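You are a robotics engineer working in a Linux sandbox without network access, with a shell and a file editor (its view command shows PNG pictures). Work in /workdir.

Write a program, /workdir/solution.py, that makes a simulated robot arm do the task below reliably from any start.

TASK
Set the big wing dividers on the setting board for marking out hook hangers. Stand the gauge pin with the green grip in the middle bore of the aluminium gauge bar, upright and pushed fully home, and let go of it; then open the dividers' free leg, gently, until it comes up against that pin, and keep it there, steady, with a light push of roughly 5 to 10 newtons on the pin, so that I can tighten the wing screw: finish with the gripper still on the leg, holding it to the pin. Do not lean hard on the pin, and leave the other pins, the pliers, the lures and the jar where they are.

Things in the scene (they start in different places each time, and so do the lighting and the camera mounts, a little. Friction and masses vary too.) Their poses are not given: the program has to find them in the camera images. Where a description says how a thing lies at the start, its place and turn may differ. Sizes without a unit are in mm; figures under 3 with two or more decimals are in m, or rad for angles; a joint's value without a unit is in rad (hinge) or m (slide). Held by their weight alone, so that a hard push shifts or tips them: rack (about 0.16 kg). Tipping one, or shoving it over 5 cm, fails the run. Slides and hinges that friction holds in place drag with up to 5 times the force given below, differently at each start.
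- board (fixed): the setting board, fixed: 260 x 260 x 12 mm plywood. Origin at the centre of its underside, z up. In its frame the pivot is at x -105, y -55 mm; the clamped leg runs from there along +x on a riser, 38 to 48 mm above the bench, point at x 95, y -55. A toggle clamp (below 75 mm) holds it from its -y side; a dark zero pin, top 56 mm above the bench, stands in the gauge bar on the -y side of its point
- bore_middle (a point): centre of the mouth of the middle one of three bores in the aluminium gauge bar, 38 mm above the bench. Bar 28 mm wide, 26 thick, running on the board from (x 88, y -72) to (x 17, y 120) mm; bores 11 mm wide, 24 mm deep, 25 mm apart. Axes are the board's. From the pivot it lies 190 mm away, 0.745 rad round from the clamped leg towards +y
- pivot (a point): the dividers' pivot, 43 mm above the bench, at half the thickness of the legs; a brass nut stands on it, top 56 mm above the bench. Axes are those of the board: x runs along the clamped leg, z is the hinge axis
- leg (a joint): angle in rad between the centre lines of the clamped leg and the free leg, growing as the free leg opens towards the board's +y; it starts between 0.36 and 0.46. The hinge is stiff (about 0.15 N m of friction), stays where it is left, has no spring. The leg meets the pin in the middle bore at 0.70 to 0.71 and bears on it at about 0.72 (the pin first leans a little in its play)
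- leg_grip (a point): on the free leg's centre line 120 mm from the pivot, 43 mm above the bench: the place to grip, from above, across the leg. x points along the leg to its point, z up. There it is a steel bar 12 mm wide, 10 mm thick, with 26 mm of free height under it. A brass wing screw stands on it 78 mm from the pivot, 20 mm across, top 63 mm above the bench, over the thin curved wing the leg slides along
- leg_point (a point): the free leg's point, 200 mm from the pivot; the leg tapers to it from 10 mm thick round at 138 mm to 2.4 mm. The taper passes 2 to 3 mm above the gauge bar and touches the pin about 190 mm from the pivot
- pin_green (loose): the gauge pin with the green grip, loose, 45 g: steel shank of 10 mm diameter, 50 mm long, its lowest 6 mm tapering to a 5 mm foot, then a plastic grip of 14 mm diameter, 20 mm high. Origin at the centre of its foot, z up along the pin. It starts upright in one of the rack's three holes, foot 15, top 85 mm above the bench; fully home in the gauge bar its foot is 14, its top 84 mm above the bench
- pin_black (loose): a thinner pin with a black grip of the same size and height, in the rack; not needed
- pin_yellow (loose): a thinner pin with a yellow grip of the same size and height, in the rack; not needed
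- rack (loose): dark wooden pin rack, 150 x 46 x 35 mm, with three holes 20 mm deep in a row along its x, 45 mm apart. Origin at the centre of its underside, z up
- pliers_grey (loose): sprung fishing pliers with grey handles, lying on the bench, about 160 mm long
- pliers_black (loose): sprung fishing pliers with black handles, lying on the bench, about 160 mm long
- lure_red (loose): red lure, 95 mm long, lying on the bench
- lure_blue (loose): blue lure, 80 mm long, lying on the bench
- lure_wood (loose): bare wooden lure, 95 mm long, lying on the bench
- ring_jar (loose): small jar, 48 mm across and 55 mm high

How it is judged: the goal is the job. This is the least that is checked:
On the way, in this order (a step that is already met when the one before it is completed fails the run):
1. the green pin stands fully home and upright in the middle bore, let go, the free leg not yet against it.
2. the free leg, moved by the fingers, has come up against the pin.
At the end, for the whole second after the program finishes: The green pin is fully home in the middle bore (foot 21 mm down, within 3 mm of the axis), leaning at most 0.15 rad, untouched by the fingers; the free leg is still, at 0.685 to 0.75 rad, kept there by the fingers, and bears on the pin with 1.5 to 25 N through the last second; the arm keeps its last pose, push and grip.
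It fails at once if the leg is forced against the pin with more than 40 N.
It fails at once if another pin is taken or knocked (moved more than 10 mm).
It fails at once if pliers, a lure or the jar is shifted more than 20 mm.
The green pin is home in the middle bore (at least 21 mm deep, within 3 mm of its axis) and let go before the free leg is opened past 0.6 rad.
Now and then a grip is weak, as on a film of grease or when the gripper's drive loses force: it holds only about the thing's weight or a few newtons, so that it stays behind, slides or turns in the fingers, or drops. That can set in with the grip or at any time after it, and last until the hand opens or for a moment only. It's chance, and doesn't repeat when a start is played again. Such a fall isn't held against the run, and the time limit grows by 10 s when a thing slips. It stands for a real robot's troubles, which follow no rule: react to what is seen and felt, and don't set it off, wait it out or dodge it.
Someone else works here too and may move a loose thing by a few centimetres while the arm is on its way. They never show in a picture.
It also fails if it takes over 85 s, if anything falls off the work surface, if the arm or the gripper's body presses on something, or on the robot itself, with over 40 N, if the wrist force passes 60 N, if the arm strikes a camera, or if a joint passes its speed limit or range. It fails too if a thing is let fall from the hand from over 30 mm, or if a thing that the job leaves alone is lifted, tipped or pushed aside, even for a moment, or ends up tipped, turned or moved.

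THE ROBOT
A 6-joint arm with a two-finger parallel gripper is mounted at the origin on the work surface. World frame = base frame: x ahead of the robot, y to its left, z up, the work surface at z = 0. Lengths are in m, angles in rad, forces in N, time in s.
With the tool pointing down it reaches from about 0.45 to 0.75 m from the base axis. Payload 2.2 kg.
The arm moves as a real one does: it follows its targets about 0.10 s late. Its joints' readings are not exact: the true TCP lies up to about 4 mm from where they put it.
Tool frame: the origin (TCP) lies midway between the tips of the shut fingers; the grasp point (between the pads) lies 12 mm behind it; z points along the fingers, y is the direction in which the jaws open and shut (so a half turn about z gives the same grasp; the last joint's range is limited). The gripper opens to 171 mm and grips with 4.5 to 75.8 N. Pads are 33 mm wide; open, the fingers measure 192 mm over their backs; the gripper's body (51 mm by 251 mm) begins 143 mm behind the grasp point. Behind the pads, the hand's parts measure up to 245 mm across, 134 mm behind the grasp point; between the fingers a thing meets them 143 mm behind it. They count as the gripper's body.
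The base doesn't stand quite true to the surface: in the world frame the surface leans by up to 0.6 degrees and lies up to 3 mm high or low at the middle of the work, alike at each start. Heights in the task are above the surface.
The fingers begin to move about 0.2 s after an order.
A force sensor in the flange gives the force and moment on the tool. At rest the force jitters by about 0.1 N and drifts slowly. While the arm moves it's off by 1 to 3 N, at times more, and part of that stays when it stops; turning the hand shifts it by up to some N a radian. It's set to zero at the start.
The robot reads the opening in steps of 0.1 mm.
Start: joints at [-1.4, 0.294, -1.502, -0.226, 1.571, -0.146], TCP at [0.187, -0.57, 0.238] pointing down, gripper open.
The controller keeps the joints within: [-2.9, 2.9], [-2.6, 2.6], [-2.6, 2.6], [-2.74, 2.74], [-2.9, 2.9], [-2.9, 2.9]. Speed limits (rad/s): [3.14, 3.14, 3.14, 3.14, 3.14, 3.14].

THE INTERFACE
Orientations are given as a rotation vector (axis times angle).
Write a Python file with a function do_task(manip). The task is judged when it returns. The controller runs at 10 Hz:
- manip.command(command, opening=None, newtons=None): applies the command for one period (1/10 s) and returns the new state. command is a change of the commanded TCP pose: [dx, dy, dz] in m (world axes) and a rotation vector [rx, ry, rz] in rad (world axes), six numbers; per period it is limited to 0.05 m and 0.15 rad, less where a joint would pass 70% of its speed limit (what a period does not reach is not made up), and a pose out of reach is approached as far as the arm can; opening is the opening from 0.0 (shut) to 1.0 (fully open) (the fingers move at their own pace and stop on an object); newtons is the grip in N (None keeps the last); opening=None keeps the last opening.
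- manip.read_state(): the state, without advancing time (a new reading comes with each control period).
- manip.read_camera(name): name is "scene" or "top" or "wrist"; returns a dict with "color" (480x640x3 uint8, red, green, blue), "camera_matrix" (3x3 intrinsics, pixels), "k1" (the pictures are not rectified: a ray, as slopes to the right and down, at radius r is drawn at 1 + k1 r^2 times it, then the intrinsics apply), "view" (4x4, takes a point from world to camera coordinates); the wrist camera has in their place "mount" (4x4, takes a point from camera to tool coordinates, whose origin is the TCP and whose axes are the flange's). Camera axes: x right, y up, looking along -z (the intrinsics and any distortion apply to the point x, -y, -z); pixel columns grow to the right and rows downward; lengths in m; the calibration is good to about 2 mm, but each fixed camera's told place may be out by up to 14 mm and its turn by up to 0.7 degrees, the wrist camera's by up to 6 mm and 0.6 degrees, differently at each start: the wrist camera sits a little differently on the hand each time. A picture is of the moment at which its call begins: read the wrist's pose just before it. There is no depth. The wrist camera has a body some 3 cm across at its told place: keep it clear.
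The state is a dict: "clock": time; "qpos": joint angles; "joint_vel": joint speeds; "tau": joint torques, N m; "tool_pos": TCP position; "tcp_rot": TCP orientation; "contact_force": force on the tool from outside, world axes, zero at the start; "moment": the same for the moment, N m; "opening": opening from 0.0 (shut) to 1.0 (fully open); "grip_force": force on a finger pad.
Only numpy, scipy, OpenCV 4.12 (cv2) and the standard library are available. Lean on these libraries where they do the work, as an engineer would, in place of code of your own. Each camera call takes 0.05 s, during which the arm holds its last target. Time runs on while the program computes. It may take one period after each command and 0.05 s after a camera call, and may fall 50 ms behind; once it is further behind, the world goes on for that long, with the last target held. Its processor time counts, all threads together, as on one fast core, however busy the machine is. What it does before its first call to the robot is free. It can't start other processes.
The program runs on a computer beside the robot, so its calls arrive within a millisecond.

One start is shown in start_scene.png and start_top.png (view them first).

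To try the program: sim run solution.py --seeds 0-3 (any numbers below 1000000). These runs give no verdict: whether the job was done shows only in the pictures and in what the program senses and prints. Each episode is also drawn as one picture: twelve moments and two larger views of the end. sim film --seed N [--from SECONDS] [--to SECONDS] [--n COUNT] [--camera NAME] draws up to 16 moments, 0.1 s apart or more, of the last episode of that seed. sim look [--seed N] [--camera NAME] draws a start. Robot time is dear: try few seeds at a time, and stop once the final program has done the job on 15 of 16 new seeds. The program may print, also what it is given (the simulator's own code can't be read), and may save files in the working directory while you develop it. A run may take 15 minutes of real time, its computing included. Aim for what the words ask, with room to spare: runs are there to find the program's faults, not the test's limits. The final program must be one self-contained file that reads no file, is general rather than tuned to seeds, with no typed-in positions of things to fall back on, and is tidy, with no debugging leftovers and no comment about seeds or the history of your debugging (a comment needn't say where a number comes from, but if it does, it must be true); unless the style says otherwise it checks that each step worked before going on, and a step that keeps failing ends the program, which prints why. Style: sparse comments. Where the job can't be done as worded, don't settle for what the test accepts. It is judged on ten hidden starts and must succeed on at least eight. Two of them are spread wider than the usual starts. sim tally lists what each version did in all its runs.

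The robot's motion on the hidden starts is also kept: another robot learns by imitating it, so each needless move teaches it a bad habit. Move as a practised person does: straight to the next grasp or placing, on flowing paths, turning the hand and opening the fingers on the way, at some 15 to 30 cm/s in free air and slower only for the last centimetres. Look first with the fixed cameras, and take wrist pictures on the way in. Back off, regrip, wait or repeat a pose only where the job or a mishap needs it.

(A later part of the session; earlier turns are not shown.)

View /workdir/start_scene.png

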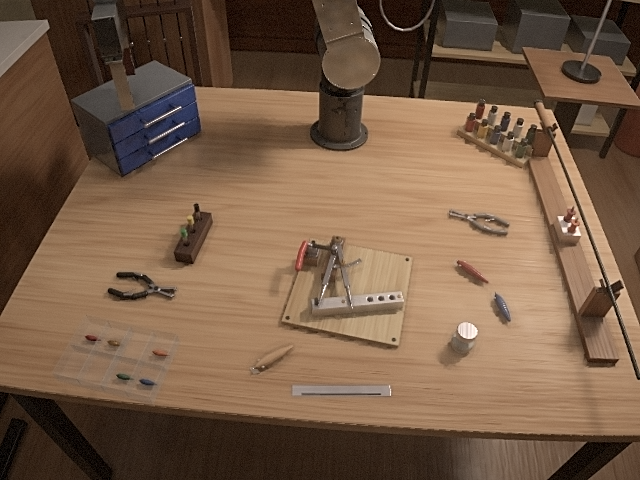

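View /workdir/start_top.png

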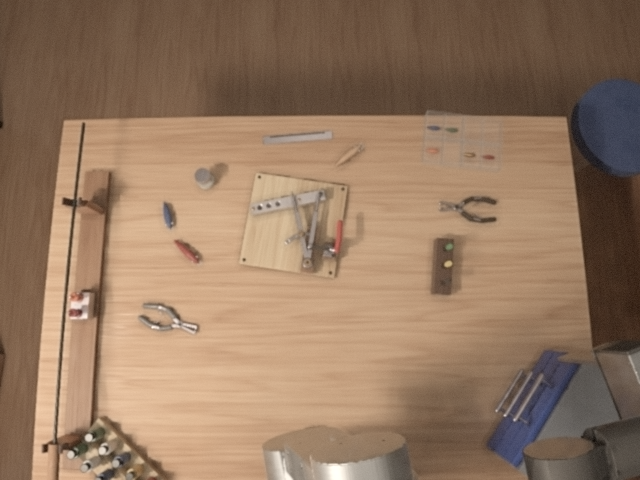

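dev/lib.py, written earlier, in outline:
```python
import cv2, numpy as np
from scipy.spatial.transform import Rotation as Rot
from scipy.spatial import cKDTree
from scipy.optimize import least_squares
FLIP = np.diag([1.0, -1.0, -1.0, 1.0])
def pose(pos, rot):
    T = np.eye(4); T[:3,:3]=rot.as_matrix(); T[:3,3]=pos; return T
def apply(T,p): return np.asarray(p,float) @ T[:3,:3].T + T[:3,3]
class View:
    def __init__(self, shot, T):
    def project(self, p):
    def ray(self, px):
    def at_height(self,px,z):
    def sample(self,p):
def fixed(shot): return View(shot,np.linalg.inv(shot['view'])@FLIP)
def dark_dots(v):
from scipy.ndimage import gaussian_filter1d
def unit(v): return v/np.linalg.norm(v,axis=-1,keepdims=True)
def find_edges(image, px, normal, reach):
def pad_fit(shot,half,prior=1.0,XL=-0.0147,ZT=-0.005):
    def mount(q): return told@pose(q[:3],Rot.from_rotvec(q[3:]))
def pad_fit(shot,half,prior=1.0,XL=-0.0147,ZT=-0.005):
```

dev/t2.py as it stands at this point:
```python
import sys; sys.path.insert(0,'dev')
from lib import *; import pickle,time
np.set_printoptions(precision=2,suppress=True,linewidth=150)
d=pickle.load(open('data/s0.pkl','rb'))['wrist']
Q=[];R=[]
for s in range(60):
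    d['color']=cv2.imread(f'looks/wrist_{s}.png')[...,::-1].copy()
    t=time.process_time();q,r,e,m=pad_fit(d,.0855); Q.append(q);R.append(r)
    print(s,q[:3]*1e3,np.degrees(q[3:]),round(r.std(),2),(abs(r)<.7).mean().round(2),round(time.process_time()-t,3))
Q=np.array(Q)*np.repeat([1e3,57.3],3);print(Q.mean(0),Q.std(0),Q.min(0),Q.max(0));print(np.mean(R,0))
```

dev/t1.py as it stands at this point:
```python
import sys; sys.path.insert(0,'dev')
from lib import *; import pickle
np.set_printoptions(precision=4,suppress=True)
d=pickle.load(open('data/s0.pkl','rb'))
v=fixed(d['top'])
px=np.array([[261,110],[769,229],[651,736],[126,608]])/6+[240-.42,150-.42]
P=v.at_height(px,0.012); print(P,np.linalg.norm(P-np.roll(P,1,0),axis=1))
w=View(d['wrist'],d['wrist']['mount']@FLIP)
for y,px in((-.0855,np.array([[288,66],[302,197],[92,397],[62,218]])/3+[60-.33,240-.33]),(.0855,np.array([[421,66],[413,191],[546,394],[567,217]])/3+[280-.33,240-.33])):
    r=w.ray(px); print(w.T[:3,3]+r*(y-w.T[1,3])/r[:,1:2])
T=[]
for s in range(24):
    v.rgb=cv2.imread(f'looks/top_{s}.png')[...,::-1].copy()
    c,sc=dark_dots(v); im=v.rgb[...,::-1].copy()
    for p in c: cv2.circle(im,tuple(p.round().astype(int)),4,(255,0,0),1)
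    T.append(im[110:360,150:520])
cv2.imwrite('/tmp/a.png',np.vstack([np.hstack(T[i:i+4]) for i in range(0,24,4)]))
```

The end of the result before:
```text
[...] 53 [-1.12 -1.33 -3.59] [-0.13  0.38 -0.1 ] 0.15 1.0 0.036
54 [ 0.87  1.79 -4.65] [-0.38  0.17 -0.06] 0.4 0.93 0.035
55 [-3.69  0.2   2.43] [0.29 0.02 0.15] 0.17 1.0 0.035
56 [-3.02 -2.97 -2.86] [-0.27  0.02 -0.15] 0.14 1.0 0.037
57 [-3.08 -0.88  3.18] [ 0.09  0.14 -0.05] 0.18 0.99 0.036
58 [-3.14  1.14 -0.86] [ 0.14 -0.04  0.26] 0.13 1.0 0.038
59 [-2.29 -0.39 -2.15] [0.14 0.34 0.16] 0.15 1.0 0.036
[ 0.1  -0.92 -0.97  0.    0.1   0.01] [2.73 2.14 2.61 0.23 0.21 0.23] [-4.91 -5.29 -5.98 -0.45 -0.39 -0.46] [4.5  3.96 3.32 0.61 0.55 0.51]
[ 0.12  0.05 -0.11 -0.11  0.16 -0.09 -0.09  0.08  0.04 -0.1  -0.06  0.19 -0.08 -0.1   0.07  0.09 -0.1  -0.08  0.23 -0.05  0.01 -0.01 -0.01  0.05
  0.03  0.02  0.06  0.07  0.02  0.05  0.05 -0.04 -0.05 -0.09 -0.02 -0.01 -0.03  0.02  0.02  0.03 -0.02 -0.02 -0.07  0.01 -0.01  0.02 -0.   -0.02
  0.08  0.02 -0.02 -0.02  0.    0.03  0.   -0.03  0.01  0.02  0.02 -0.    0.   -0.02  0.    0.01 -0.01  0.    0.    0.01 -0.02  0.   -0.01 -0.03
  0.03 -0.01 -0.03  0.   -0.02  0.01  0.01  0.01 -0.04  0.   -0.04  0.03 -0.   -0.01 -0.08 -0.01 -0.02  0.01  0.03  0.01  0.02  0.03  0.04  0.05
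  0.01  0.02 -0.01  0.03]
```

```bash
cd /workdir; cat >> dev/lib.py <<'E'
UP=np.array([0,0,1.0])
PIVOT=np.array([-.105,-.055,.043])
BORE=np.array([-.105+.19*np.cos(.745),-.055+.19*np.sin(.745),.038])
BAR=unit(np.array([-.071,.192,0]))
BORES=BORE+np.outer([-.025,0,.025],BAR)
SCREWS=np.array([(x,y,.012) for x in(-.118,.118) for y in(-.118,.118)])
def yawed(a): return Rot.from_rotvec(UP*a)
def down(a): return yawed(a)*Rot.from_rotvec([np.pi,0,0])
def find_board(v):
    px,_=dark_dots(v)
    lo,hi=(v.at_height(px,z)@[1,1j,0] for z in(.012,.038))
    S,B=SCREWS@[1,1j,0],BORES@[1,1j,0]
    best=(0,None)
    for a,b in((0,1),(1,3),(3,2),(2,0)):
        i,j=np.nonzero(abs(abs(lo[:,None]-lo)-.236)<.012)
        turn=(lo[j]-lo[i])/(S[b]-S[a]); c=lo[i]-turn*S[a]
        d=np.hstack([abs((c[:,None]+turn[:,None]*m)[...,None]-p).min(2) for m,p in((S,lo),(B,hi))])
        sc=np.exp(-(d/.008)**2).sum(1);k=sc.argmax()
        if sc[k]>best[0]: best=sc[k],pose((c[k].real,c[k].imag,0),yawed(np.angle(turn[k])))
    return best
def green_blobs(v):
    r,g,b=cv2.split(cv2.GaussianBlur(v.rgb,(0,0),.8).astype(np.float32))
    m=((g>1.08*r+2)&(g>1.1*b+2)).astype(np.uint8)
    n,lab,st,c=cv2.connectedComponentsWithStats(m)
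    return [(c[i],st[i,4]) for i in range(1,n) if st[i,4]>=6]
def find_pin(v):
    out=[]
    for c,a in green_blobs(v):
        p=v.at_height(c,.075)
        g=np.mgrid[-.15:.15:.002,-.15:.15:.002].T
        im=v.sample(np.dstack([g+p[:2],np.full(g.shape[:2],.03)]))[...,0]
        m=(im<.65*np.median(im)).astype(np.uint8)
        m=cv2.morphologyEx(cv2.morphologyEx(m,cv2.MORPH_CLOSE,np.ones((7,7))),cv2.MORPH_OPEN,np.ones((3,3)))
        for k in cv2.findContours(m,cv2.RETR_EXTERNAL,cv2.CHAIN_APPROX_NONE)[0]:
            if cv2.pointPolygonTest(cv2.convexHull(k),(75,75),False)<0: continue
            _,(w,h),ang=cv2.minAreaRect(k)
            if w<h: w,h,ang=h,w,ang-90
            out.append((abs(w*.002-.15)+abs(h*.002-.05),p,np.radians(ang)))
    return min(out,key=lambda o:o[0])
E
cat > dev/rec.py <<'E'

import pickle as _pk, time as _tm
class _Rec:
    def __init__(s,m): s.m=m; s.log=[]; s.shots=[]
    def read_state(s): return s.m.read_state()
    def command(s,c,opening=None,newtons=None):
        r=s.m.command(c,opening=opening,newtons=newtons); s.log.append(dict(r,cmd=np.array(c),op=opening,N=newtons)); return r
    def read_camera(s,n):
        st=s.m.read_state(); r=s.m.read_camera(n); s.shots.append(dict(r,name=n,state=st)); return r
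_do=do_task
def do_task(manip):
    r=_Rec(manip); r.log.append(dict(manip.read_state(),cmd=np.zeros(6),op=None,N=None))
    np.set_printoptions(precision=4,suppress=True,linewidth=160)
    try: _do(r)
    finally:
        f=f'data/r{_tm.time_ns()%10**13//10**5}.pkl'; _pk.dump((r.log,r.shots),open(f,'wb')); print('REC',f)
E
cat > dev/run.sh <<'E'
#!/bin/bash
# run.sh tag seeds files...
tag=$1; seeds=$2; shift 2
cat "$@" dev/rec.py > dev/_run.py
sim run dev/_run.py --seeds $seeds | tee data/$tag.log
awk -v t=$tag '/^seed/{s=$2;sub(":","",s)} /REC/{print "mv",$2,"data/" t "_" s ".pkl"}' data/$tag.log | sh
E
chmod +x dev/run.sh
cat > dev/t3.py <<'E'
import sys; sys.path.insert(0,'dev')
from lib import *; import pickle
np.set_printoptions(precision=3,suppress=True)
v=fixed(pickle.load(open('data/s0.pkl','rb'))['top'])
for s in range(60):
    v.rgb=cv2.imread(f'looks/top_{s}.png')[...,::-1].copy()
    sc,T=find_board(v); e,p,a=find_pin(v)
    print(s,round(sc,1),T[:2,3],round(np.arctan2(T[1,0],T[0,0]),2),'r',np.hypot(*apply(T,BORE)[:2]).round(2),'|',round(e,3),p,round(a,2),np.hypot(*p[:2]).round(2),[int(a) for c,a in green_blobs(v)])
E
python3 dev/t3.py
```

```text
0 6.8 [ 0.632 -0.025] -0.25 r 0.68 | 0.013 [ 0.577 -0.339  0.075] 0.09 0.67 [19]
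1 6.8 [0.623 0.122] 0.22 r 0.67 | 0.021 [ 0.494 -0.203  0.075] -0.1 0.53 [20, 39]
2 6.9 [0.537 0.134] -0.23 r 0.62 | 0.012 [ 0.512 -0.297  0.075] -0.41 0.59 [8]
3 6.8 [ 0.597 -0.045] 0.01 r 0.63 | 0.015 [ 0.545 -0.411  0.075] 0.32 0.68 [22]
Traceback (most recent call last):
  File "/workdir/dev/t3.py", line 7, in <module>
    sc,T=find_board(v); e,p,a=find_pin(v)
                              ~~~~~~~~^^^
  File "/workdir/dev/lib.py", line 129, in find_pin
    return min(out,key=lambda o:o[0])
ValueError: min() iterable argument is empty
```

```bash
cd /workdir; cat > dev/t4.py <<'E'
import cv2,numpy as np
T=[]
for s in range(60):
    im=cv2.imread(f'looks/top_{s}.png'); b,g,r=cv2.split(cv2.GaussianBlur(im,(0,0),.8).astype(np.float32)+5)
    f=np.minimum(g/r,g/b/1.1)[175:340,330:490]; y,x=np.unravel_index(f.argmax(),f.shape); 
    print(s,f.max().round(2),(f>1).sum(),im[y+175,x+330,::-1],end=' | ')
    T.append(cv2.resize(im[y+160:y+190,x+315:x+345],None,fx=5,fy=5,interpolation=cv2.INTER_NEAREST))
cv2.imwrite('/tmp/a.png',np.vstack([np.hstack(T[i:i+10]) for i in range(0,60,10)]))
E
python3 dev/t4.py
```

View /tmp/a.png

```text
0 1.17 40 [104 125  93] | 1 1.16 40 [108 127  98] | 2 1.14 28 [ 98 115  86] | 3 1.2 44 [106 131  96] | 4 1.11 22 [111 127  97] | 5 1.17 43 [111 133 102] | 6 1.1 29 [123 138 104] | 7 1.17 37 [113 135 103] | 8 1.19 42 [109 133  99] | 9 1.16 36 [118 140 104] | 10 1.1 24 [105 118  92] | 11 1.16 40 [105 123  93] | 12 1.18 40 [105 126  96] | 13 1.09 20 [117 131 100] | 14 1.19 40 [101 124  92] | 15 1.09 24 [116 130 100] | 16 1.13 24 [107 125  97] | 17 1.14 32 [117 136 102] | 18 1.18 45 [124 150 113] | 19 1.12 29 [115 133 105] | 20 1.06 19 [122 132 102] | 21 1.11 23 [116 132 101] | 22 1.17 45 [114 140 107] | 23 1.15 37 [115 136 104] | 24 1.16 35 [120 143 110] | 25 1.08 18 [110 121  94] | 26 1.11 26 [107 121  93] | 27 1.13 29 [113 131 103] | 28 1.13 28 [114 132 102] | 29 1.15 36 [110 130  98] | 30 1.08 16 [117 129 101] | 31 1.14 32 [104 122  93] | 32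 1.18 42 [109 133  98] | 33 1.17 37 [125 150 115] | 34 1.09 25 [126 140 108] | 35 1.09 26 [117 130 101] | 36 1.11 25 [106 120  92] | 37 1.14 32 [115 135 102] | 38 1.11 26 [108 123  93] | 39 1.17 32 [104 125  93] | 40 1.09 24 [126 139 108] | 41 1.1 22 [122 136 104] | 42 1.11 28 [123 140 109] | 43 1.15 34 [103 122  92] | 44 1.14 30 [104 121  92] | 45 1.14 31 [124 145 111] | 46 1.14 37 [107 125  98] | 47 1.13 33 [125 144 113] | 48 1.15 37 [112 132 102] | 49 1.11 23 [107 122  94] | 50 1.15 34 [104 123  94] | 51 1.14 35 [119 138 108] | 52 1.16 39 [115 138 106] | 53 1.17 39 [121 144 110] | 54 1.1 26 [124 139 105] | 55 1.14 31 [117 136 104] | 56 1.16 33 [107 126  97] | 57 1.16 36 [115 136 105] | 58 1.1 27 [121 136 103] | 59 1.13 28 [110 129  98] |
```

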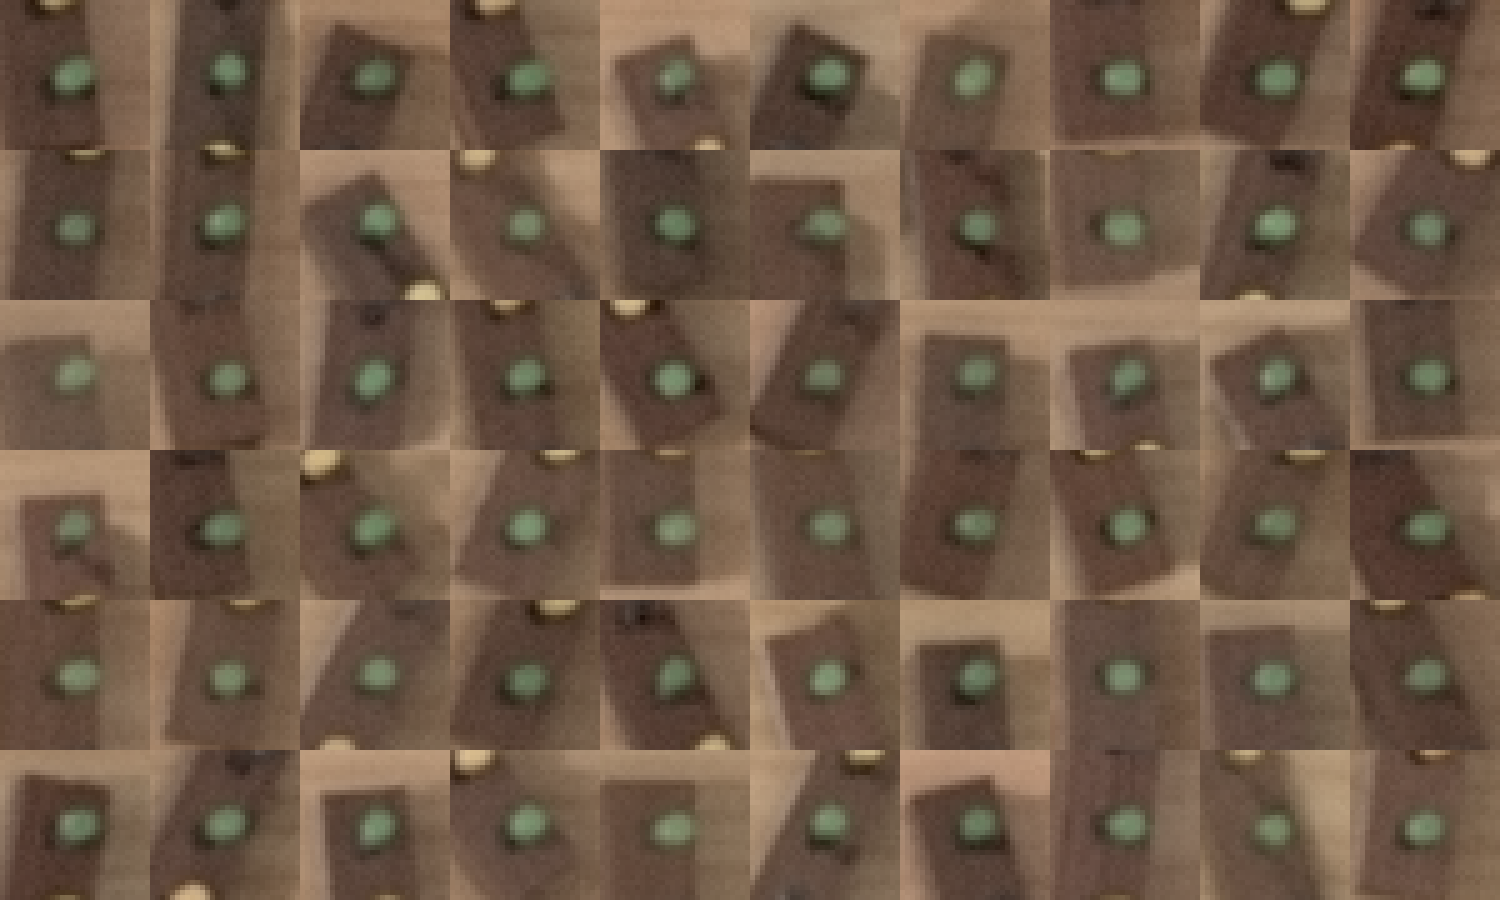

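```bash
cd /workdir; cat >> dev/lib.py <<'E'
def green_blobs(v):
    r,g,b=cv2.split(cv2.GaussianBlur(v.rgb,(0,0),.8).astype(np.float32))
    m=((g>.95*r+4)&(g>1.08*b+4)).astype(np.uint8)
    n,lab,st,c=cv2.connectedComponentsWithStats(m)
    return [(c[i],st[i,4]) for i in range(1,n) if st[i,4]>=6]
def fit_rack(v,pin):
    rim=np.array([x+1j*y for x in np.linspace(-.065,.065,9) for y in(-.023,.023)]+[x+1j*y for x in(-.075,.075) for y in(-.012,0,.012)])
    out=np.where(abs(rim.real)>.07,np.sign(rim.real),1j*np.sign(rim.imag))
    yaws=np.radians(np.arange(-90,90,3))
    L=[]
    for k in(-.007,.009):
        c=pin[0]+1j*pin[1]+(np.exp(1j*yaws)[:,None,None]*(rim+k*out+np.array([[-.045],[0],[.045]]))).reshape(-1,len(rim))
        L.append(np.log(v.sample(np.dstack([c.real,c.imag,np.full(c.shape,.035)]))[...,0]+10))
    sc=np.clip(L[1]-L[0],-.5,.5).mean(1)
    return sc.max(),yaws[sc.argmax()//3]
def find_pin(v):
    out=[]
    for c,a in green_blobs(v):
        p=v.at_height(c,.075); s,y=fit_rack(v,p); out.append((s,p,y))
    print([round(float(o[0]),2) for o in out],end=' ')
    return max(out,key=lambda o:o[0])
E
python3 dev/t3.py
```

```text
[0.39, 0.22] 0 6.8 [ 0.632 -0.025] -0.25 r 0.68 | 0.394 [ 0.578 -0.339  0.075] 0.1 0.67 [41, 30]
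[0.46, 0.16, 0.23] 1 6.8 [0.623 0.122] 0.22 r 0.67 | 0.459 [ 0.494 -0.202  0.075] -0.16 0.53 [40, 61, 101]
[0.41, 0.24] 2 6.9 [0.537 0.134] -0.23 r 0.62 | 0.414 [ 0.512 -0.297  0.075] -0.42 0.59 [30, 15]
[0.33, 0.26] 3 6.8 [ 0.597 -0.045] 0.01 r 0.63 | 0.334 [ 0.545 -0.412  0.075] 0.37 0.68 [45, 39]
[0.34, 0.23] 4 6.9 [0.579 0.107] -0.24 r 0.65 | 0.341 [ 0.629 -0.172  0.075] 0.31 0.65 [24, 31]
[0.43, 0.2, 0.19] 5 6.8 [0.551 0.177] -0.11 r 0.64 | 0.434 [ 0.535 -0.3    0.075] -0.47 0.61 [43, 40, 102]
[0.35, 0.17] 6 6.6 [0.596 0.114] -0.08 r 0.66 | 0.354 [ 0.603 -0.292  0.075] -0.26 0.67 [36, 9]
[0.3, 0.22] 7 6.8 [0.596 0.095] -0.17 r 0.66 | 0.301 [ 0.376 -0.314  0.075] 0.1 0.49 [42, 9]
[0.43, 0.23] 8 6.6 [0.553 0.108] 0.1 r 0.61 | 0.431 [ 0.424 -0.303  0.075] -0.42 0.52 [44, 14]
[0.44, 0.21] 9 6.9 [ 0.588 -0.022] 0.15 r 0.61 | 0.445 [ 0.489 -0.332  0.075] -0.31 0.59 [38, 45]
[0.38, 0.24] 10 6.7 [ 0.626 -0.058] -0.22 r 0.68 | 0.383 [ 0.466 -0.237  0.075] -0.21 0.52 [26, 22]
[0.45, 0.25] 11 6.8 [ 0.575 -0.075] -0.24 r 0.63 | 0.454 [ 0.574 -0.35   0.075] -0.21 0.67 [41, 34]
[0.4, 0.17, 0.19] 12 6.9 [0.553 0.099] -0.18 r 0.62 | 0.396 [ 0.567 -0.22   0.075] 0.42 0.61 [40, 59, 98]
[0.3, 0.19, 0.18] 13 7.0 [0.591 0.169] -0.12 r 0.68 | 0.3 [ 0.565 -0.219  0.075] 0.52 0.61 [26, 24, 72]
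[0.31, 0.2] 14 6.7 [0.64  0.163] 0.15 r 0.71 | 0.31 [ 0.416 -0.225  0.075] 0.1 0.47 [42, 40]
[0.31, 0.18] 15 7.0 [0.562 0.164] -0.25 r 0.65 | 0.308 [ 0.482 -0.393  0.075] -0.16 0.62 [29, 52]
[0.26, 0.19, 0.22] 16 6.9 [ 0.582 -0.01 ] -0.07 r 0.62 | 0.264 [ 0.456 -0.214  0.075] 0.16 0.5 [26, 50, 87]
[0.22] 17 6.6 [0.592 0.058] -0.09 r 0.65 | 0.216 [ 0.36  -0.338  0.075] 0.1 0.49 [39]
[0.33, 0.18, 0.19] 18 6.6 [0.631 0.006] -0.25 r 0.69 | 0.333 [ 0.56  -0.352  0.075] -0.31 0.66 [45, 33, 72]
[0.35, 0.22] 19 6.9 [0.595 0.072] -0.23 r 0.66 | 0.35 [ 0.358 -0.226  0.075] -0.58 0.42 [34, 18]
[0.22, 0.22] 20 6.7 [ 0.655 -0.015] 0.0 r 0.69 | 0.223 [ 0.629 -0.331  0.075] -0.05 0.71 [26, 20]
[0.29, 0.27] 21 6.8 [0.578 0.028] -0.2 r 0.63 | 0.292 [ 0.458 -0.204  0.075] 0.16 0.5 [28, 39]
[0.37, 0.16] 22 6.7 [0.573 0.034] 0.07 r 0.61 | 0.371 [ 0.611 -0.245  0.075] -0.21 0.66 [49, 6]
[0.39, 0.25, 0.24] 23 6.8 [0.564 0.169] -0.22 r 0.66 | 0.393 [ 0.589 -0.23   0.075] 0.1 0.63 [38, 8, 52]
[0.42, 0.22] 24 6.6 [0.63  0.101] -0.03 r 0.69 | 0.424 [ 0.387 -0.201  0.075] 0.47 0.44 [37, 12]
[0.42, 0.2] 25 6.9 [ 0.568 -0.077] -0.05 r 0.61 | 0.417 [ 0.543 -0.28   0.075] -0.47 0.61 [24, 27]
[0.36, 0.24] 26 6.8 [0.619 0.061] 0.07 r 0.66 | 0.355 [ 0.609 -0.237  0.075] -0.1 0.65 [32, 30]
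[0.34, 0.24] 27 6.7 [0.624 0.116] -0.12 r 0.69 | 0.344 [ 0.659 -0.206  0.075] 0.16 0.69 [32, 40]
[0.35, 0.33, 0.25] 28 6.7 [0.583 0.064] -0.25 r 0.65 | 0.348 [ 0.593 -0.17   0.075] 0.47 0.62 [33, 9, 26]
[0.41, 0.25] 29 6.8 [0.53  0.018] -0.11 r 0.58 | 0.406 [ 0.426 -0.276  0.075] 0.0 0.51 [37, 33]
[0.26, 0.18, 0.19] 30 6.9 [0.56  0.028] 0.06 r 0.6 | 0.256 [ 0.636 -0.191  0.075] 0.1 0.66 [18, 17, 61]
[0.35, 0.24] 31 6.8 [0.547 0.091] -0.05 r 0.61 | 0.349 [ 0.465 -0.353  0.075] 0.21 0.58 [33, 45]
[0.23, 0.24] 32 6.9 [0.554 0.159] -0.08 r 0.64 | 0.24 [0.068 0.563 0.075] -1.2 0.57 [43, 43]
[0.31, 0.21] 33 6.7 [0.632 0.031] -0.16 r 0.69 | 0.315 [ 0.499 -0.215  0.075] -0.42 0.54 [40, 38]
[0.35] 34 6.7 [0.541 0.168] 0.05 r 0.62 | 0.346 [ 0.387 -0.362  0.075] 0.0 0.53 [31]
[0.25] 35 6.9 [ 0.623 -0.036] 0.23 r 0.64 | 0.253 [ 0.361 -0.261  0.075] 0.1 0.45 [27]
[0.32] 36 6.8 [0.596 0.015] -0.08 r 0.64 | 0.323 [ 0.462 -0.322  0.075] -0.31 0.56 [29]
[0.37, 0.28, 0.18] 37 6.8 [0.565 0.107] 0.11 r 0.62 | 0.371 [ 0.41  -0.219  0.075] 0.31 0.46 [34, 26, 38]
[0.29, 0.21] 38 6.9 [ 0.633 -0.108] 0.04 r 0.67 | 0.295 [ 0.485 -0.366  0.075] -0.42 0.61 [31, 53]
[0.3, 0.21] 39 6.9 [0.61  0.007] -0.1 r 0.66 | 0.305 [ 0.429 -0.371  0.075] 0.42 0.57 [36, 35]
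[0.3] 40 6.8 [ 0.58  -0.039] -0.22 r 0.63 | 0.296 [ 0.476 -0.389  0.075] -0.05 0.62 [29]
[0.35, 0.23] 41 6.9 [0.534 0.17 ] 0.15 r 0.61 | 0.351 [ 0.469 -0.177  0.075] -0.21 0.5 [28, 11]
[0.34, 0.2] 42 6.8 [0.627 0.105] 0.06 r 0.68 | 0.336 [ 0.492 -0.21   0.075] -0.52 0.54 [32, 34]
[0.35, 0.26, 0.26] 43 7.0 [ 0.523 -0.002] 0.14 r 0.55 | 0.352 [ 0.516 -0.306  0.075] -0.37 0.6 [36, 8, 39]
[0.42, 0.27] 44 6.9 [ 0.512 -0.015] 0.25 r 0.53 | 0.416 [ 0.637 -0.204  0.075] 0.42 0.67 [31, 26]
[0.33, 0.19] 45 6.8 [0.613 0.11 ] 0.15 r 0.66 | 0.33 [ 0.451 -0.156  0.075] 0.26 0.48 [33, 26]
[0.42, 0.23] 46 6.6 [ 0.592 -0.047] 0.06 r 0.62 | 0.424 [ 0.64  -0.271  0.075] 0.05 0.7 [38, 18]
[0.33, 0.31, 0.21] 47 6.6 [0.63  0.073] -0.19 r 0.69 | 0.325 [ 0.391 -0.228  0.075] -0.05 0.45 [36, 12, 37]
[0.26, 0.22] 48 6.9 [0.59  0.157] 0.06 r 0.66 | 0.261 [ 0.458 -0.313  0.075] 0.16 0.55 [41, 22]
[0.3, 0.19, 0.23] 49 6.9 [ 0.524 -0.043] 0.06 r 0.56 | 0.302 [ 0.473 -0.273  0.075] 0.37 0.55 [28, 31, 25]
[0.41, 0.3, 0.23] 50 6.7 [0.647 0.062] 0.23 r 0.68 | 0.408 [ 0.518 -0.316  0.075] -0.26 0.61 [36, 7, 36]
[0.1, 0.37, 0.29, 0.21] 51 6.9 [ 0.551 -0.081] -0.17 r 0.6 | 0.375 [ 0.55  -0.36   0.075] -0.47 0.66 [6, 38, 11, 22]
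[0.42, 0.22] 52 6.7 [0.562 0.096] -0.25 r 0.63 | 0.421 [ 0.603 -0.158  0.075] 0.05 0.62 [40, 41]
[0.24, 0.23] 53 6.5 [0.612 0.117] 0.22 r 0.66 | 0.238 [ 0.588 -0.269  0.075] 0.68 0.65 [42, 33]
[0.26, 0.29, 0.21] 54 6.7 [ 0.548 -0.007] 0.04 r 0.58 | 0.29 [0.11  0.521 0.075] -1.05 0.53 [33, 6, 30]
[0.39, 0.17, 0.19] 55 6.9 [0.542 0.159] -0.16 r 0.63 | 0.395 [ 0.61  -0.195  0.075] -0.47 0.64 [35, 26, 62]
[0.43, 0.26] 56 6.9 [0.564 0.023] 0.13 r 0.6 | 0.43 [ 0.572 -0.233  0.075] 0.26 0.62 [35, 24]
[0.27, 0.23] 57 6.9 [0.592 0.087] -0.09 r 0.65 | 0.269 [ 0.391 -0.351  0.075] -0.1 0.53 [37, 27]
[0.34] 58 7.0 [ 0.575 -0.018] -0.34 r 0.63 | 0.336 [ 0.494 -0.243  0.075] 0.26 0.55 [31]
[0.29, 0.23] 59 6.8 [0.574 0.052] -0.09 r 0.63 | 0.294 [ 0.475 -0.222  0.075] -0.16 0.52 [34, 35]
```

```bash
cd /workdir; cat >> dev/lib.py <<'E'
def fit_rack(v,pin):
    t=np.linspace(-.8,.8,8)
    rim=np.array([.075*t+.023j,.075*t-.023j,.075+.023j*t,-.075+.023j*t])
    out=np.array([[1j],[-1j],[1],[-1]])
    yaws=np.radians(np.arange(-90,90,3))
    shifts=np.array([h+x+1j*y for h in(-.045,0,.045) for x in(-.005,0,.005) for y in(-.005,0,.005)])
    L=[]
    for k in(-.005,.006):
        c=pin[0]+1j*pin[1]+(np.exp(1j*yaws)[:,None,None]*((rim+k*out).ravel()+shifts[:,None])).reshape(-1,32)
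        L.append(np.log(v.sample(np.dstack([c.real,c.imag,np.full(c.shape,.025)]))[...,0]+10))
    sides=np.clip(L[1]-L[0],-.5,.5).reshape(-1,4,8).mean(2)
    sc=sides.min(1)+sides[:,:2].mean(1)
    return sc.max(),yaws[sc.argmax()//len(shifts)]
E
python3 dev/t3.py | cut -c1-125
```

```text
[0.54, 0.34] 0 6.8 [ 0.632 -0.025] -0.25 r 0.68 | 0.537 [ 0.578 -0.339  0.075] 0.05 0.67 [41, 30]
[0.75, 0.31, 0.33] 1 6.8 [0.623 0.122] 0.22 r 0.67 | 0.747 [ 0.494 -0.202  0.075] -0.16 0.53 [40, 61, 101]
[0.66, 0.37] 2 6.9 [0.537 0.134] -0.23 r 0.62 | 0.664 [ 0.512 -0.297  0.075] -0.42 0.59 [30, 15]
[0.43, 0.36] 3 6.8 [ 0.597 -0.045] 0.01 r 0.63 | 0.429 [ 0.545 -0.412  0.075] 0.31 0.68 [45, 39]
[0.45, 0.33] 4 6.9 [0.579 0.107] -0.24 r 0.65 | 0.454 [ 0.629 -0.172  0.075] 0.31 0.65 [24, 31]
[0.72, 0.34, 0.3] 5 6.8 [0.551 0.177] -0.11 r 0.64 | 0.725 [ 0.535 -0.3    0.075] -0.47 0.61 [43, 40, 102]
[0.53, 0.25] 6 6.6 [0.596 0.114] -0.08 r 0.66 | 0.525 [ 0.603 -0.292  0.075] -0.26 0.67 [36, 9]
[0.36, 0.32] 7 6.8 [0.596 0.095] -0.17 r 0.66 | 0.357 [ 0.376 -0.314  0.075] 0.0 0.49 [42, 9]
[0.64, 0.41] 8 6.6 [0.553 0.108] 0.1 r 0.61 | 0.636 [ 0.424 -0.303  0.075] -0.42 0.52 [44, 14]
[0.65, 0.35] 9 6.9 [ 0.588 -0.022] 0.15 r 0.61 | 0.654 [ 0.489 -0.332  0.075] -0.31 0.59 [38, 45]
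[0.62, 0.37] 10 6.7 [ 0.626 -0.058] -0.22 r 0.68 | 0.616 [ 0.466 -0.237  0.075] -0.21 0.52 [26, 22]
[0.67, 0.36] 11 6.8 [ 0.575 -0.075] -0.24 r 0.63 | 0.666 [ 0.574 -0.35   0.075] -0.16 0.67 [41, 34]
[0.63, 0.28, 0.3] 12 6.9 [0.553 0.099] -0.18 r 0.62 | 0.635 [ 0.567 -0.22   0.075] 0.47 0.61 [40, 59, 98]
[0.37, 0.31, 0.33] 13 7.0 [0.591 0.169] -0.12 r 0.68 | 0.37 [ 0.565 -0.219  0.075] 0.47 0.61 [26, 24, 72]
[0.4, 0.3] 14 6.7 [0.64  0.163] 0.15 r 0.71 | 0.403 [ 0.416 -0.225  0.075] 0.05 0.47 [42, 40]
[0.41, 0.27] 15 7.0 [0.562 0.164] -0.25 r 0.65 | 0.409 [ 0.482 -0.393  0.075] -0.1 0.62 [29, 52]
[0.38, 0.33, 0.33] 16 6.9 [ 0.582 -0.01 ] -0.07 r 0.62 | 0.382 [ 0.456 -0.214  0.075] 0.05 0.5 [26, 50, 87]
[0.26] 17 6.6 [0.592 0.058] -0.09 r 0.65 | 0.26 [ 0.36  -0.338  0.075] 0.05 0.49 [39]
[0.55, 0.33, 0.34] 18 6.6 [0.631 0.006] -0.25 r 0.69 | 0.55 [ 0.56  -0.352  0.075] -0.31 0.66 [45, 33, 72]
[0.44, 0.32] 19 6.9 [0.595 0.072] -0.23 r 0.66 | 0.439 [ 0.358 -0.226  0.075] -0.58 0.42 [34, 18]
[0.24, 0.38] 20 6.7 [ 0.655 -0.015] 0.0 r 0.69 | 0.378 [0.071 0.585 0.075] -1.31 0.59 [26, 20]
[0.41, 0.38] 21 6.8 [0.578 0.028] -0.2 r 0.63 | 0.406 [ 0.458 -0.204  0.075] 0.1 0.5 [28, 39]
[0.51, 0.29] 22 6.7 [0.573 0.034] 0.07 r 0.61 | 0.514 [ 0.611 -0.245  0.075] -0.16 0.66 [49, 6]
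[0.51, 0.41, 0.38] 23 6.8 [0.564 0.169] -0.22 r 0.66 | 0.51 [ 0.589 -0.23   0.075] 0.1 0.63 [38, 8, 52]
[0.71, 0.34] 24 6.6 [0.63  0.101] -0.03 r 0.69 | 0.71 [ 0.387 -0.201  0.075] 0.47 0.44 [37, 12]
[0.68, 0.31] 25 6.9 [ 0.568 -0.077] -0.05 r 0.61 | 0.684 [ 0.543 -0.28   0.075] -0.47 0.61 [24, 27]
[0.5, 0.32] 26 6.8 [0.619 0.061] 0.07 r 0.66 | 0.499 [ 0.609 -0.237  0.075] -0.1 0.65 [32, 30]
[0.41, 0.35] 27 6.7 [0.624 0.116] -0.12 r 0.69 | 0.411 [ 0.659 -0.206  0.075] 0.21 0.69 [32, 40]
[0.54, 0.52, 0.4] 28 6.7 [0.583 0.064] -0.25 r 0.65 | 0.543 [ 0.593 -0.17   0.075] 0.42 0.62 [33, 9, 26]
[0.66, 0.32] 29 6.8 [0.53  0.018] -0.11 r 0.58 | 0.663 [ 0.426 -0.276  0.075] 0.05 0.51 [37, 33]
[0.33, 0.31, 0.32] 30 6.9 [0.56  0.028] 0.06 r 0.6 | 0.331 [ 0.636 -0.191  0.075] 0.1 0.66 [18, 17, 61]
[0.46, 0.32] 31 6.8 [0.547 0.091] -0.05 r 0.61 | 0.462 [ 0.465 -0.353  0.075] 0.16 0.58 [33, 45]
[0.27, 0.37] 32 6.9 [0.554 0.159] -0.08 r 0.64 | 0.371 [0.068 0.563 0.075] -0.89 0.57 [43, 43]
[0.41, 0.39] 33 6.7 [0.632 0.031] -0.16 r 0.69 | 0.412 [ 0.499 -0.215  0.075] -0.37 0.54 [40, 38]
[0.38] 34 6.7 [0.541 0.168] 0.05 r 0.62 | 0.383 [ 0.387 -0.362  0.075] 0.0 0.53 [31]
[0.34] 35 6.9 [ 0.623 -0.036] 0.23 r 0.64 | 0.339 [ 0.361 -0.261  0.075] 0.16 0.45 [27]
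[0.4] 36 6.8 [0.596 0.015] -0.08 r 0.64 | 0.401 [ 0.462 -0.322  0.075] -0.31 0.56 [29]
[0.53, 0.36, 0.26] 37 6.8 [0.565 0.107] 0.11 r 0.62 | 0.532 [ 0.41  -0.219  0.075] 0.37 0.46 [34, 26, 38]
[0.45, 0.37] 38 6.9 [ 0.633 -0.108] 0.04 r 0.67 | 0.453 [ 0.485 -0.366  0.075] -0.37 0.61 [31, 53]
[0.42, 0.42] 39 6.9 [0.61  0.007] -0.1 r 0.66 | 0.423 [0.067 0.569 0.075] -0.89 0.57 [36, 35]
[0.41] 40 6.8 [ 0.58  -0.039] -0.22 r 0.63 | 0.41 [ 0.476 -0.389  0.075] 0.05 0.62 [29]
[0.49, 0.34] 41 6.9 [0.534 0.17 ] 0.15 r 0.61 | 0.492 [ 0.469 -0.177  0.075] -0.26 0.5 [28, 11]
[0.43, 0.32] 42 6.8 [0.627 0.105] 0.06 r 0.68 | 0.433 [ 0.492 -0.21   0.075] -0.47 0.54 [32, 34]
[0.52, 0.45, 0.41] 43 7.0 [ 0.523 -0.002] 0.14 r 0.55 | 0.524 [ 0.516 -0.306  0.075] -0.42 0.6 [36, 8, 39]
[0.64, 0.37] 44 6.9 [ 0.512 -0.015] 0.25 r 0.53 | 0.636 [ 0.637 -0.204  0.075] 0.42 0.67 [31, 26]
[0.41, 0.37] 45 6.8 [0.613 0.11 ] 0.15 r 0.66 | 0.411 [ 0.451 -0.156  0.075] 0.21 0.48 [33, 26]
[0.64, 0.33] 46 6.6 [ 0.592 -0.047] 0.06 r 0.62 | 0.637 [ 0.64  -0.271  0.075] 0.05 0.7 [38, 18]
[0.39, 0.48, 0.35] 47 6.6 [0.63  0.073] -0.19 r 0.69 | 0.476 [0.101 0.507 0.075] -0.99 0.52 [36, 12, 37]
[0.29, 0.34] 48 6.9 [0.59  0.157] 0.06 r 0.66 | 0.34 [0.09  0.572 0.075] -0.94 0.58 [41, 22]
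[0.46, 0.27, 0.31] 49 6.9 [ 0.524 -0.043] 0.06 r 0.56 | 0.458 [ 0.473 -0.273  0.075] 0.37 0.55 [28, 31, 25]
[0.53, 0.49, 0.37] 50 6.7 [0.647 0.062] 0.23 r 0.68 | 0.532 [ 0.518 -0.316  0.075] -0.21 0.61 [36, 7, 36]
[0.14, 0.54, 0.44, 0.32] 51 6.9 [ 0.551 -0.081] -0.17 r 0.6 | 0.538 [ 0.55  -0.36   0.075] -0.47 0.66 [6, 38, 11, 22]
[0.65, 0.42] 52 6.7 [0.562 0.096] -0.25 r 0.63 | 0.649 [ 0.603 -0.158  0.075] 0.1 0.62 [40, 41]
[0.27, 0.44] 53 6.5 [0.612 0.117] 0.22 r 0.66 | 0.439 [0.063 0.58  0.075] -1.26 0.58 [42, 33]
[0.32, 0.51, 0.31] 54 6.7 [ 0.548 -0.007] 0.04 r 0.58 | 0.507 [0.11  0.521 0.075] -0.99 0.53 [33, 6, 30]
[0.49, 0.33, 0.3] 55 6.9 [0.542 0.159] -0.16 r 0.63 | 0.491 [ 0.61  -0.195  0.075] -0.47 0.64 [35, 26, 62]
[0.73, 0.42] 56 6.9 [0.564 0.023] 0.13 r 0.6 | 0.73 [ 0.572 -0.233  0.075] 0.26 0.62 [35, 24]
[0.38, 0.3] 57 6.9 [0.592 0.087] -0.09 r 0.65 | 0.383 [ 0.391 -0.351  0.075] -0.16 0.53 [37, 27]
[0.43] 58 7.0 [ 0.575 -0.018] -0.34 r 0.63 | 0.429 [ 0.494 -0.243  0.075] 0.31 0.55 [31]
[0.39, 0.38] 59 6.8 [0.574 0.052] -0.09 r 0.63 | 0.39 [ 0.475 -0.222  0.075] -0.21 0.52 [34, 35]
```

```bash
cd /workdir; python3 - <<'E'
s=open('dev/lib.py').read()
s=s.replace("sc=sides.min(1)+sides[:,:2].mean(1)\n    return sc.max(),","sc=sides.mean(1)+sides[:,:2].mean(1)\n    return sc.max()/(L[0][sc.argmax()].std()+.05),")
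open('dev/lib.py','w').write(s)
E
python3 dev/t3.py | cut -d']' -f1 | tr '\n' ' '
cat > dev/probe1.py <<'E'
class Arm:
    def __init__(s,m):
        s.m=m; s.s=m.read_state(); s.pos=s.s['tool_pos'].copy(); s.rot=Rot.from_rotvec(s.s['tcp_rot']); s.op=None; s.N=None
    def step(s,p,r):
        s.s=s.m.command(np.r_[p-s.pos,(r*s.rot.inv()).as_rotvec()],opening=s.op,newtons=s.N); s.pos,s.rot=p,r
    def go(s,p,r,T,shots=()):
        p0,r0=s.pos,s.rot; n=int(T*10)
        for i in range(1,n+1):
            u=i/n; u=u*u*(3-2*u)
            s.step(p0+u*(p-p0),Rot.from_rotvec(u*(r*r0.inv()).as_rotvec())*r0)
            if i in shots: s.look()
    def wait(s,n):
        for _ in range(n): s.step(s.pos,s.rot)
    def sync(s):
        s.pos=s.s['tool_pos'].copy(); s.rot=Rot.from_rotvec(s.s['tcp_rot'])
    def look(s):
        st=s.m.read_state(); return View(s.m.read_camera('wrist'),pose(st['tool_pos'],Rot.from_rotvec(st['tcp_rot']))@s.mount)
def do_task(m):
    top=fixed(m.read_camera('top')); m.read_camera('scene'); sc,B=find_board(top); _,p,y=find_pin(top)
    w=m.read_camera('wrist'); q=pad_fit(w,.0855,ZT=-.004)[0]
    a=Arm(m); a.mount=pose(q[:3],Rot.identity())@w['mount']@FLIP@pose((0,0,0),Rot.from_rotvec(q[3:]))
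    a.op=.045/.171; a.N=30
    a.go(np.r_[p[:2],.17],down(y),2.4,(15,20)); a.go(np.r_[p[:2],.11],down(y),.8,(4,)); a.wait(4); a.sync()
    v=a.look(); p=min((v.at_height(c,.075) for c,_ in green_blobs(v) if _>100),key=lambda x:np.linalg.norm(x-p))
    a.go(np.r_[p[:2],.056],down(y),1); a.wait(2);a.look(); a.op=0; a.wait(10); a.look()
    a.go(np.r_[p[:2],.15],down(y),1.2,(6,)); a.wait(3); a.look()
    b=apply(B,BORE); y=np.arctan2(B[1,0],B[0,0])+.41
    a.go(np.r_[b[:2],.14],down(y),2,(10,14,17,20)); a.wait(3); a.sync(); a.look()
    a.go(np.r_[b[:2],.095],down(y),.8); a.wait(3); a.look(); m.read_camera('scene'); m.read_camera('top')
E
dev/run.sh p1 0-1 dev/lib.py dev/probe1.py
cat > dev/sheet.py <<'E'
import sys,pickle,cv2,numpy as np
log,sh=pickle.load(open(f'data/{sys.argv[1]}.pkl','rb'))
idx=[int(a) for a in sys.argv[2:]] or range(len(sh))
T=[]
for i in idx:
    im=sh[i]['color'][...,::-1].copy(); cv2.putText(im,f"{i} t={sh[i]['state']['clock']:.1f} z={sh[i]['state']['tool_pos'][2]:.3f}",(5,470),0,.7,(255,255,255),2);T.append(im)
while len(T)%3:T.append(T[0]*0)
cv2.imwrite('/tmp/a.png',np.vstack([np.hstack(T[i:i+3]) for i in range(0,len(T),3)]))
E
python3 dev/sheet.py p1_0 3 5 6 8 10 11 13 15 16 17 18
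```

View /tmp/a.png

```text
[3.53, 1.41 [5.91, 0.93, 1.27 [6.69, 1.31 [3.07, 1.57 [3.8, 1.56 [7.28, 1.1, 0.96 [5.59, 0.64 [4.73, 1.75 [3.81, 1.38 [4.79, 1.12 [5.55, 1.62 [5.3, 1.16 [3.66, 0.92, 1.15 [4.37, 1.1, 1.08 [4.89, 0.99 [3.35, 1.21 [2.87, 1.14, 1.13 [3.91 [5.62, 1.05, 1.17 [5.75, 1.33 [2.25, 1.48 [3.59, 1.66 [4.73, 0.9 [4.45, 1.54, 1.46 [4.67, 1.34 [5.56, 1.25 [5.58, 0.97 [5.12, 1.23 [6.18, 1.66, 1.46 [6.88, 1.61 [3.62, 1.15, 1.12 [3.18, 1.4 [1.8, 1.49 [4.76, 1.32 [3.53 [4.23 [3.34 [5.42, 1.23, 0.71 [4.13, 1.32 [3.16, 1.32 [4.27 [5.68, 1.33 [6.97, 1.44 [5.74, 1.33, 1.32 [3.92, 1.39 [6.21, 1.05 [5.37, 1.35 [4.64, 1.6, 1.39 [4.38, 1.38 [3.29, 0.97, 1.07 [3.8, 1.97, 1.42 [0.97, 4.74, 1.57, 0.94 [7.29, 1.53 [2.49, 1.38 [2.25, 1.93, 1.82 [5.58, 1.16, 0.94 [5.24, 1.27 [2.61, 1.18 [4.33 [5.53, 1.29 seed 0: ran (12.95 s)
  peaks (forces smoothed over 0.04 s; joint_speed as a share of its limit): {'wrist_N': 4.24, 'joint_speed': 0.15}
  printed:
    [3.53, 1.41] REC data/r68688316.pkl
seed 1: ran (12.95 s)
  peaks (forces smoothed over 0.04 s; joint_speed as a share of its limit): {'wrist_N': 4.43, 'joint_speed': 0.2}
  printed:
    [6.48, 0.82, 1.32] REC data/r68692134.pkl
seed 0 drawn, picture: /workdir/pics/film_4_0.png
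seed 1 drawn, picture: /workdir/pics/film_4_1.png
2 run
mv: cannot stat '1.41]': No such file or directory
mv: cannot stat '0.82,': No such file or directory
Traceback (most recent call last):
  File "/workdir/dev/sheet.py", line 2, in <module>
    log,sh=pickle.load(open(f'data/{sys.argv[1]}.pkl','rb'))
                       ~~~~^^^^^^^^^^^^^^^^^^^^^^^^^^^^^^^^
FileNotFoundError: [Errno 2] No such file or directory: 'data/p1_0.pkl'
```

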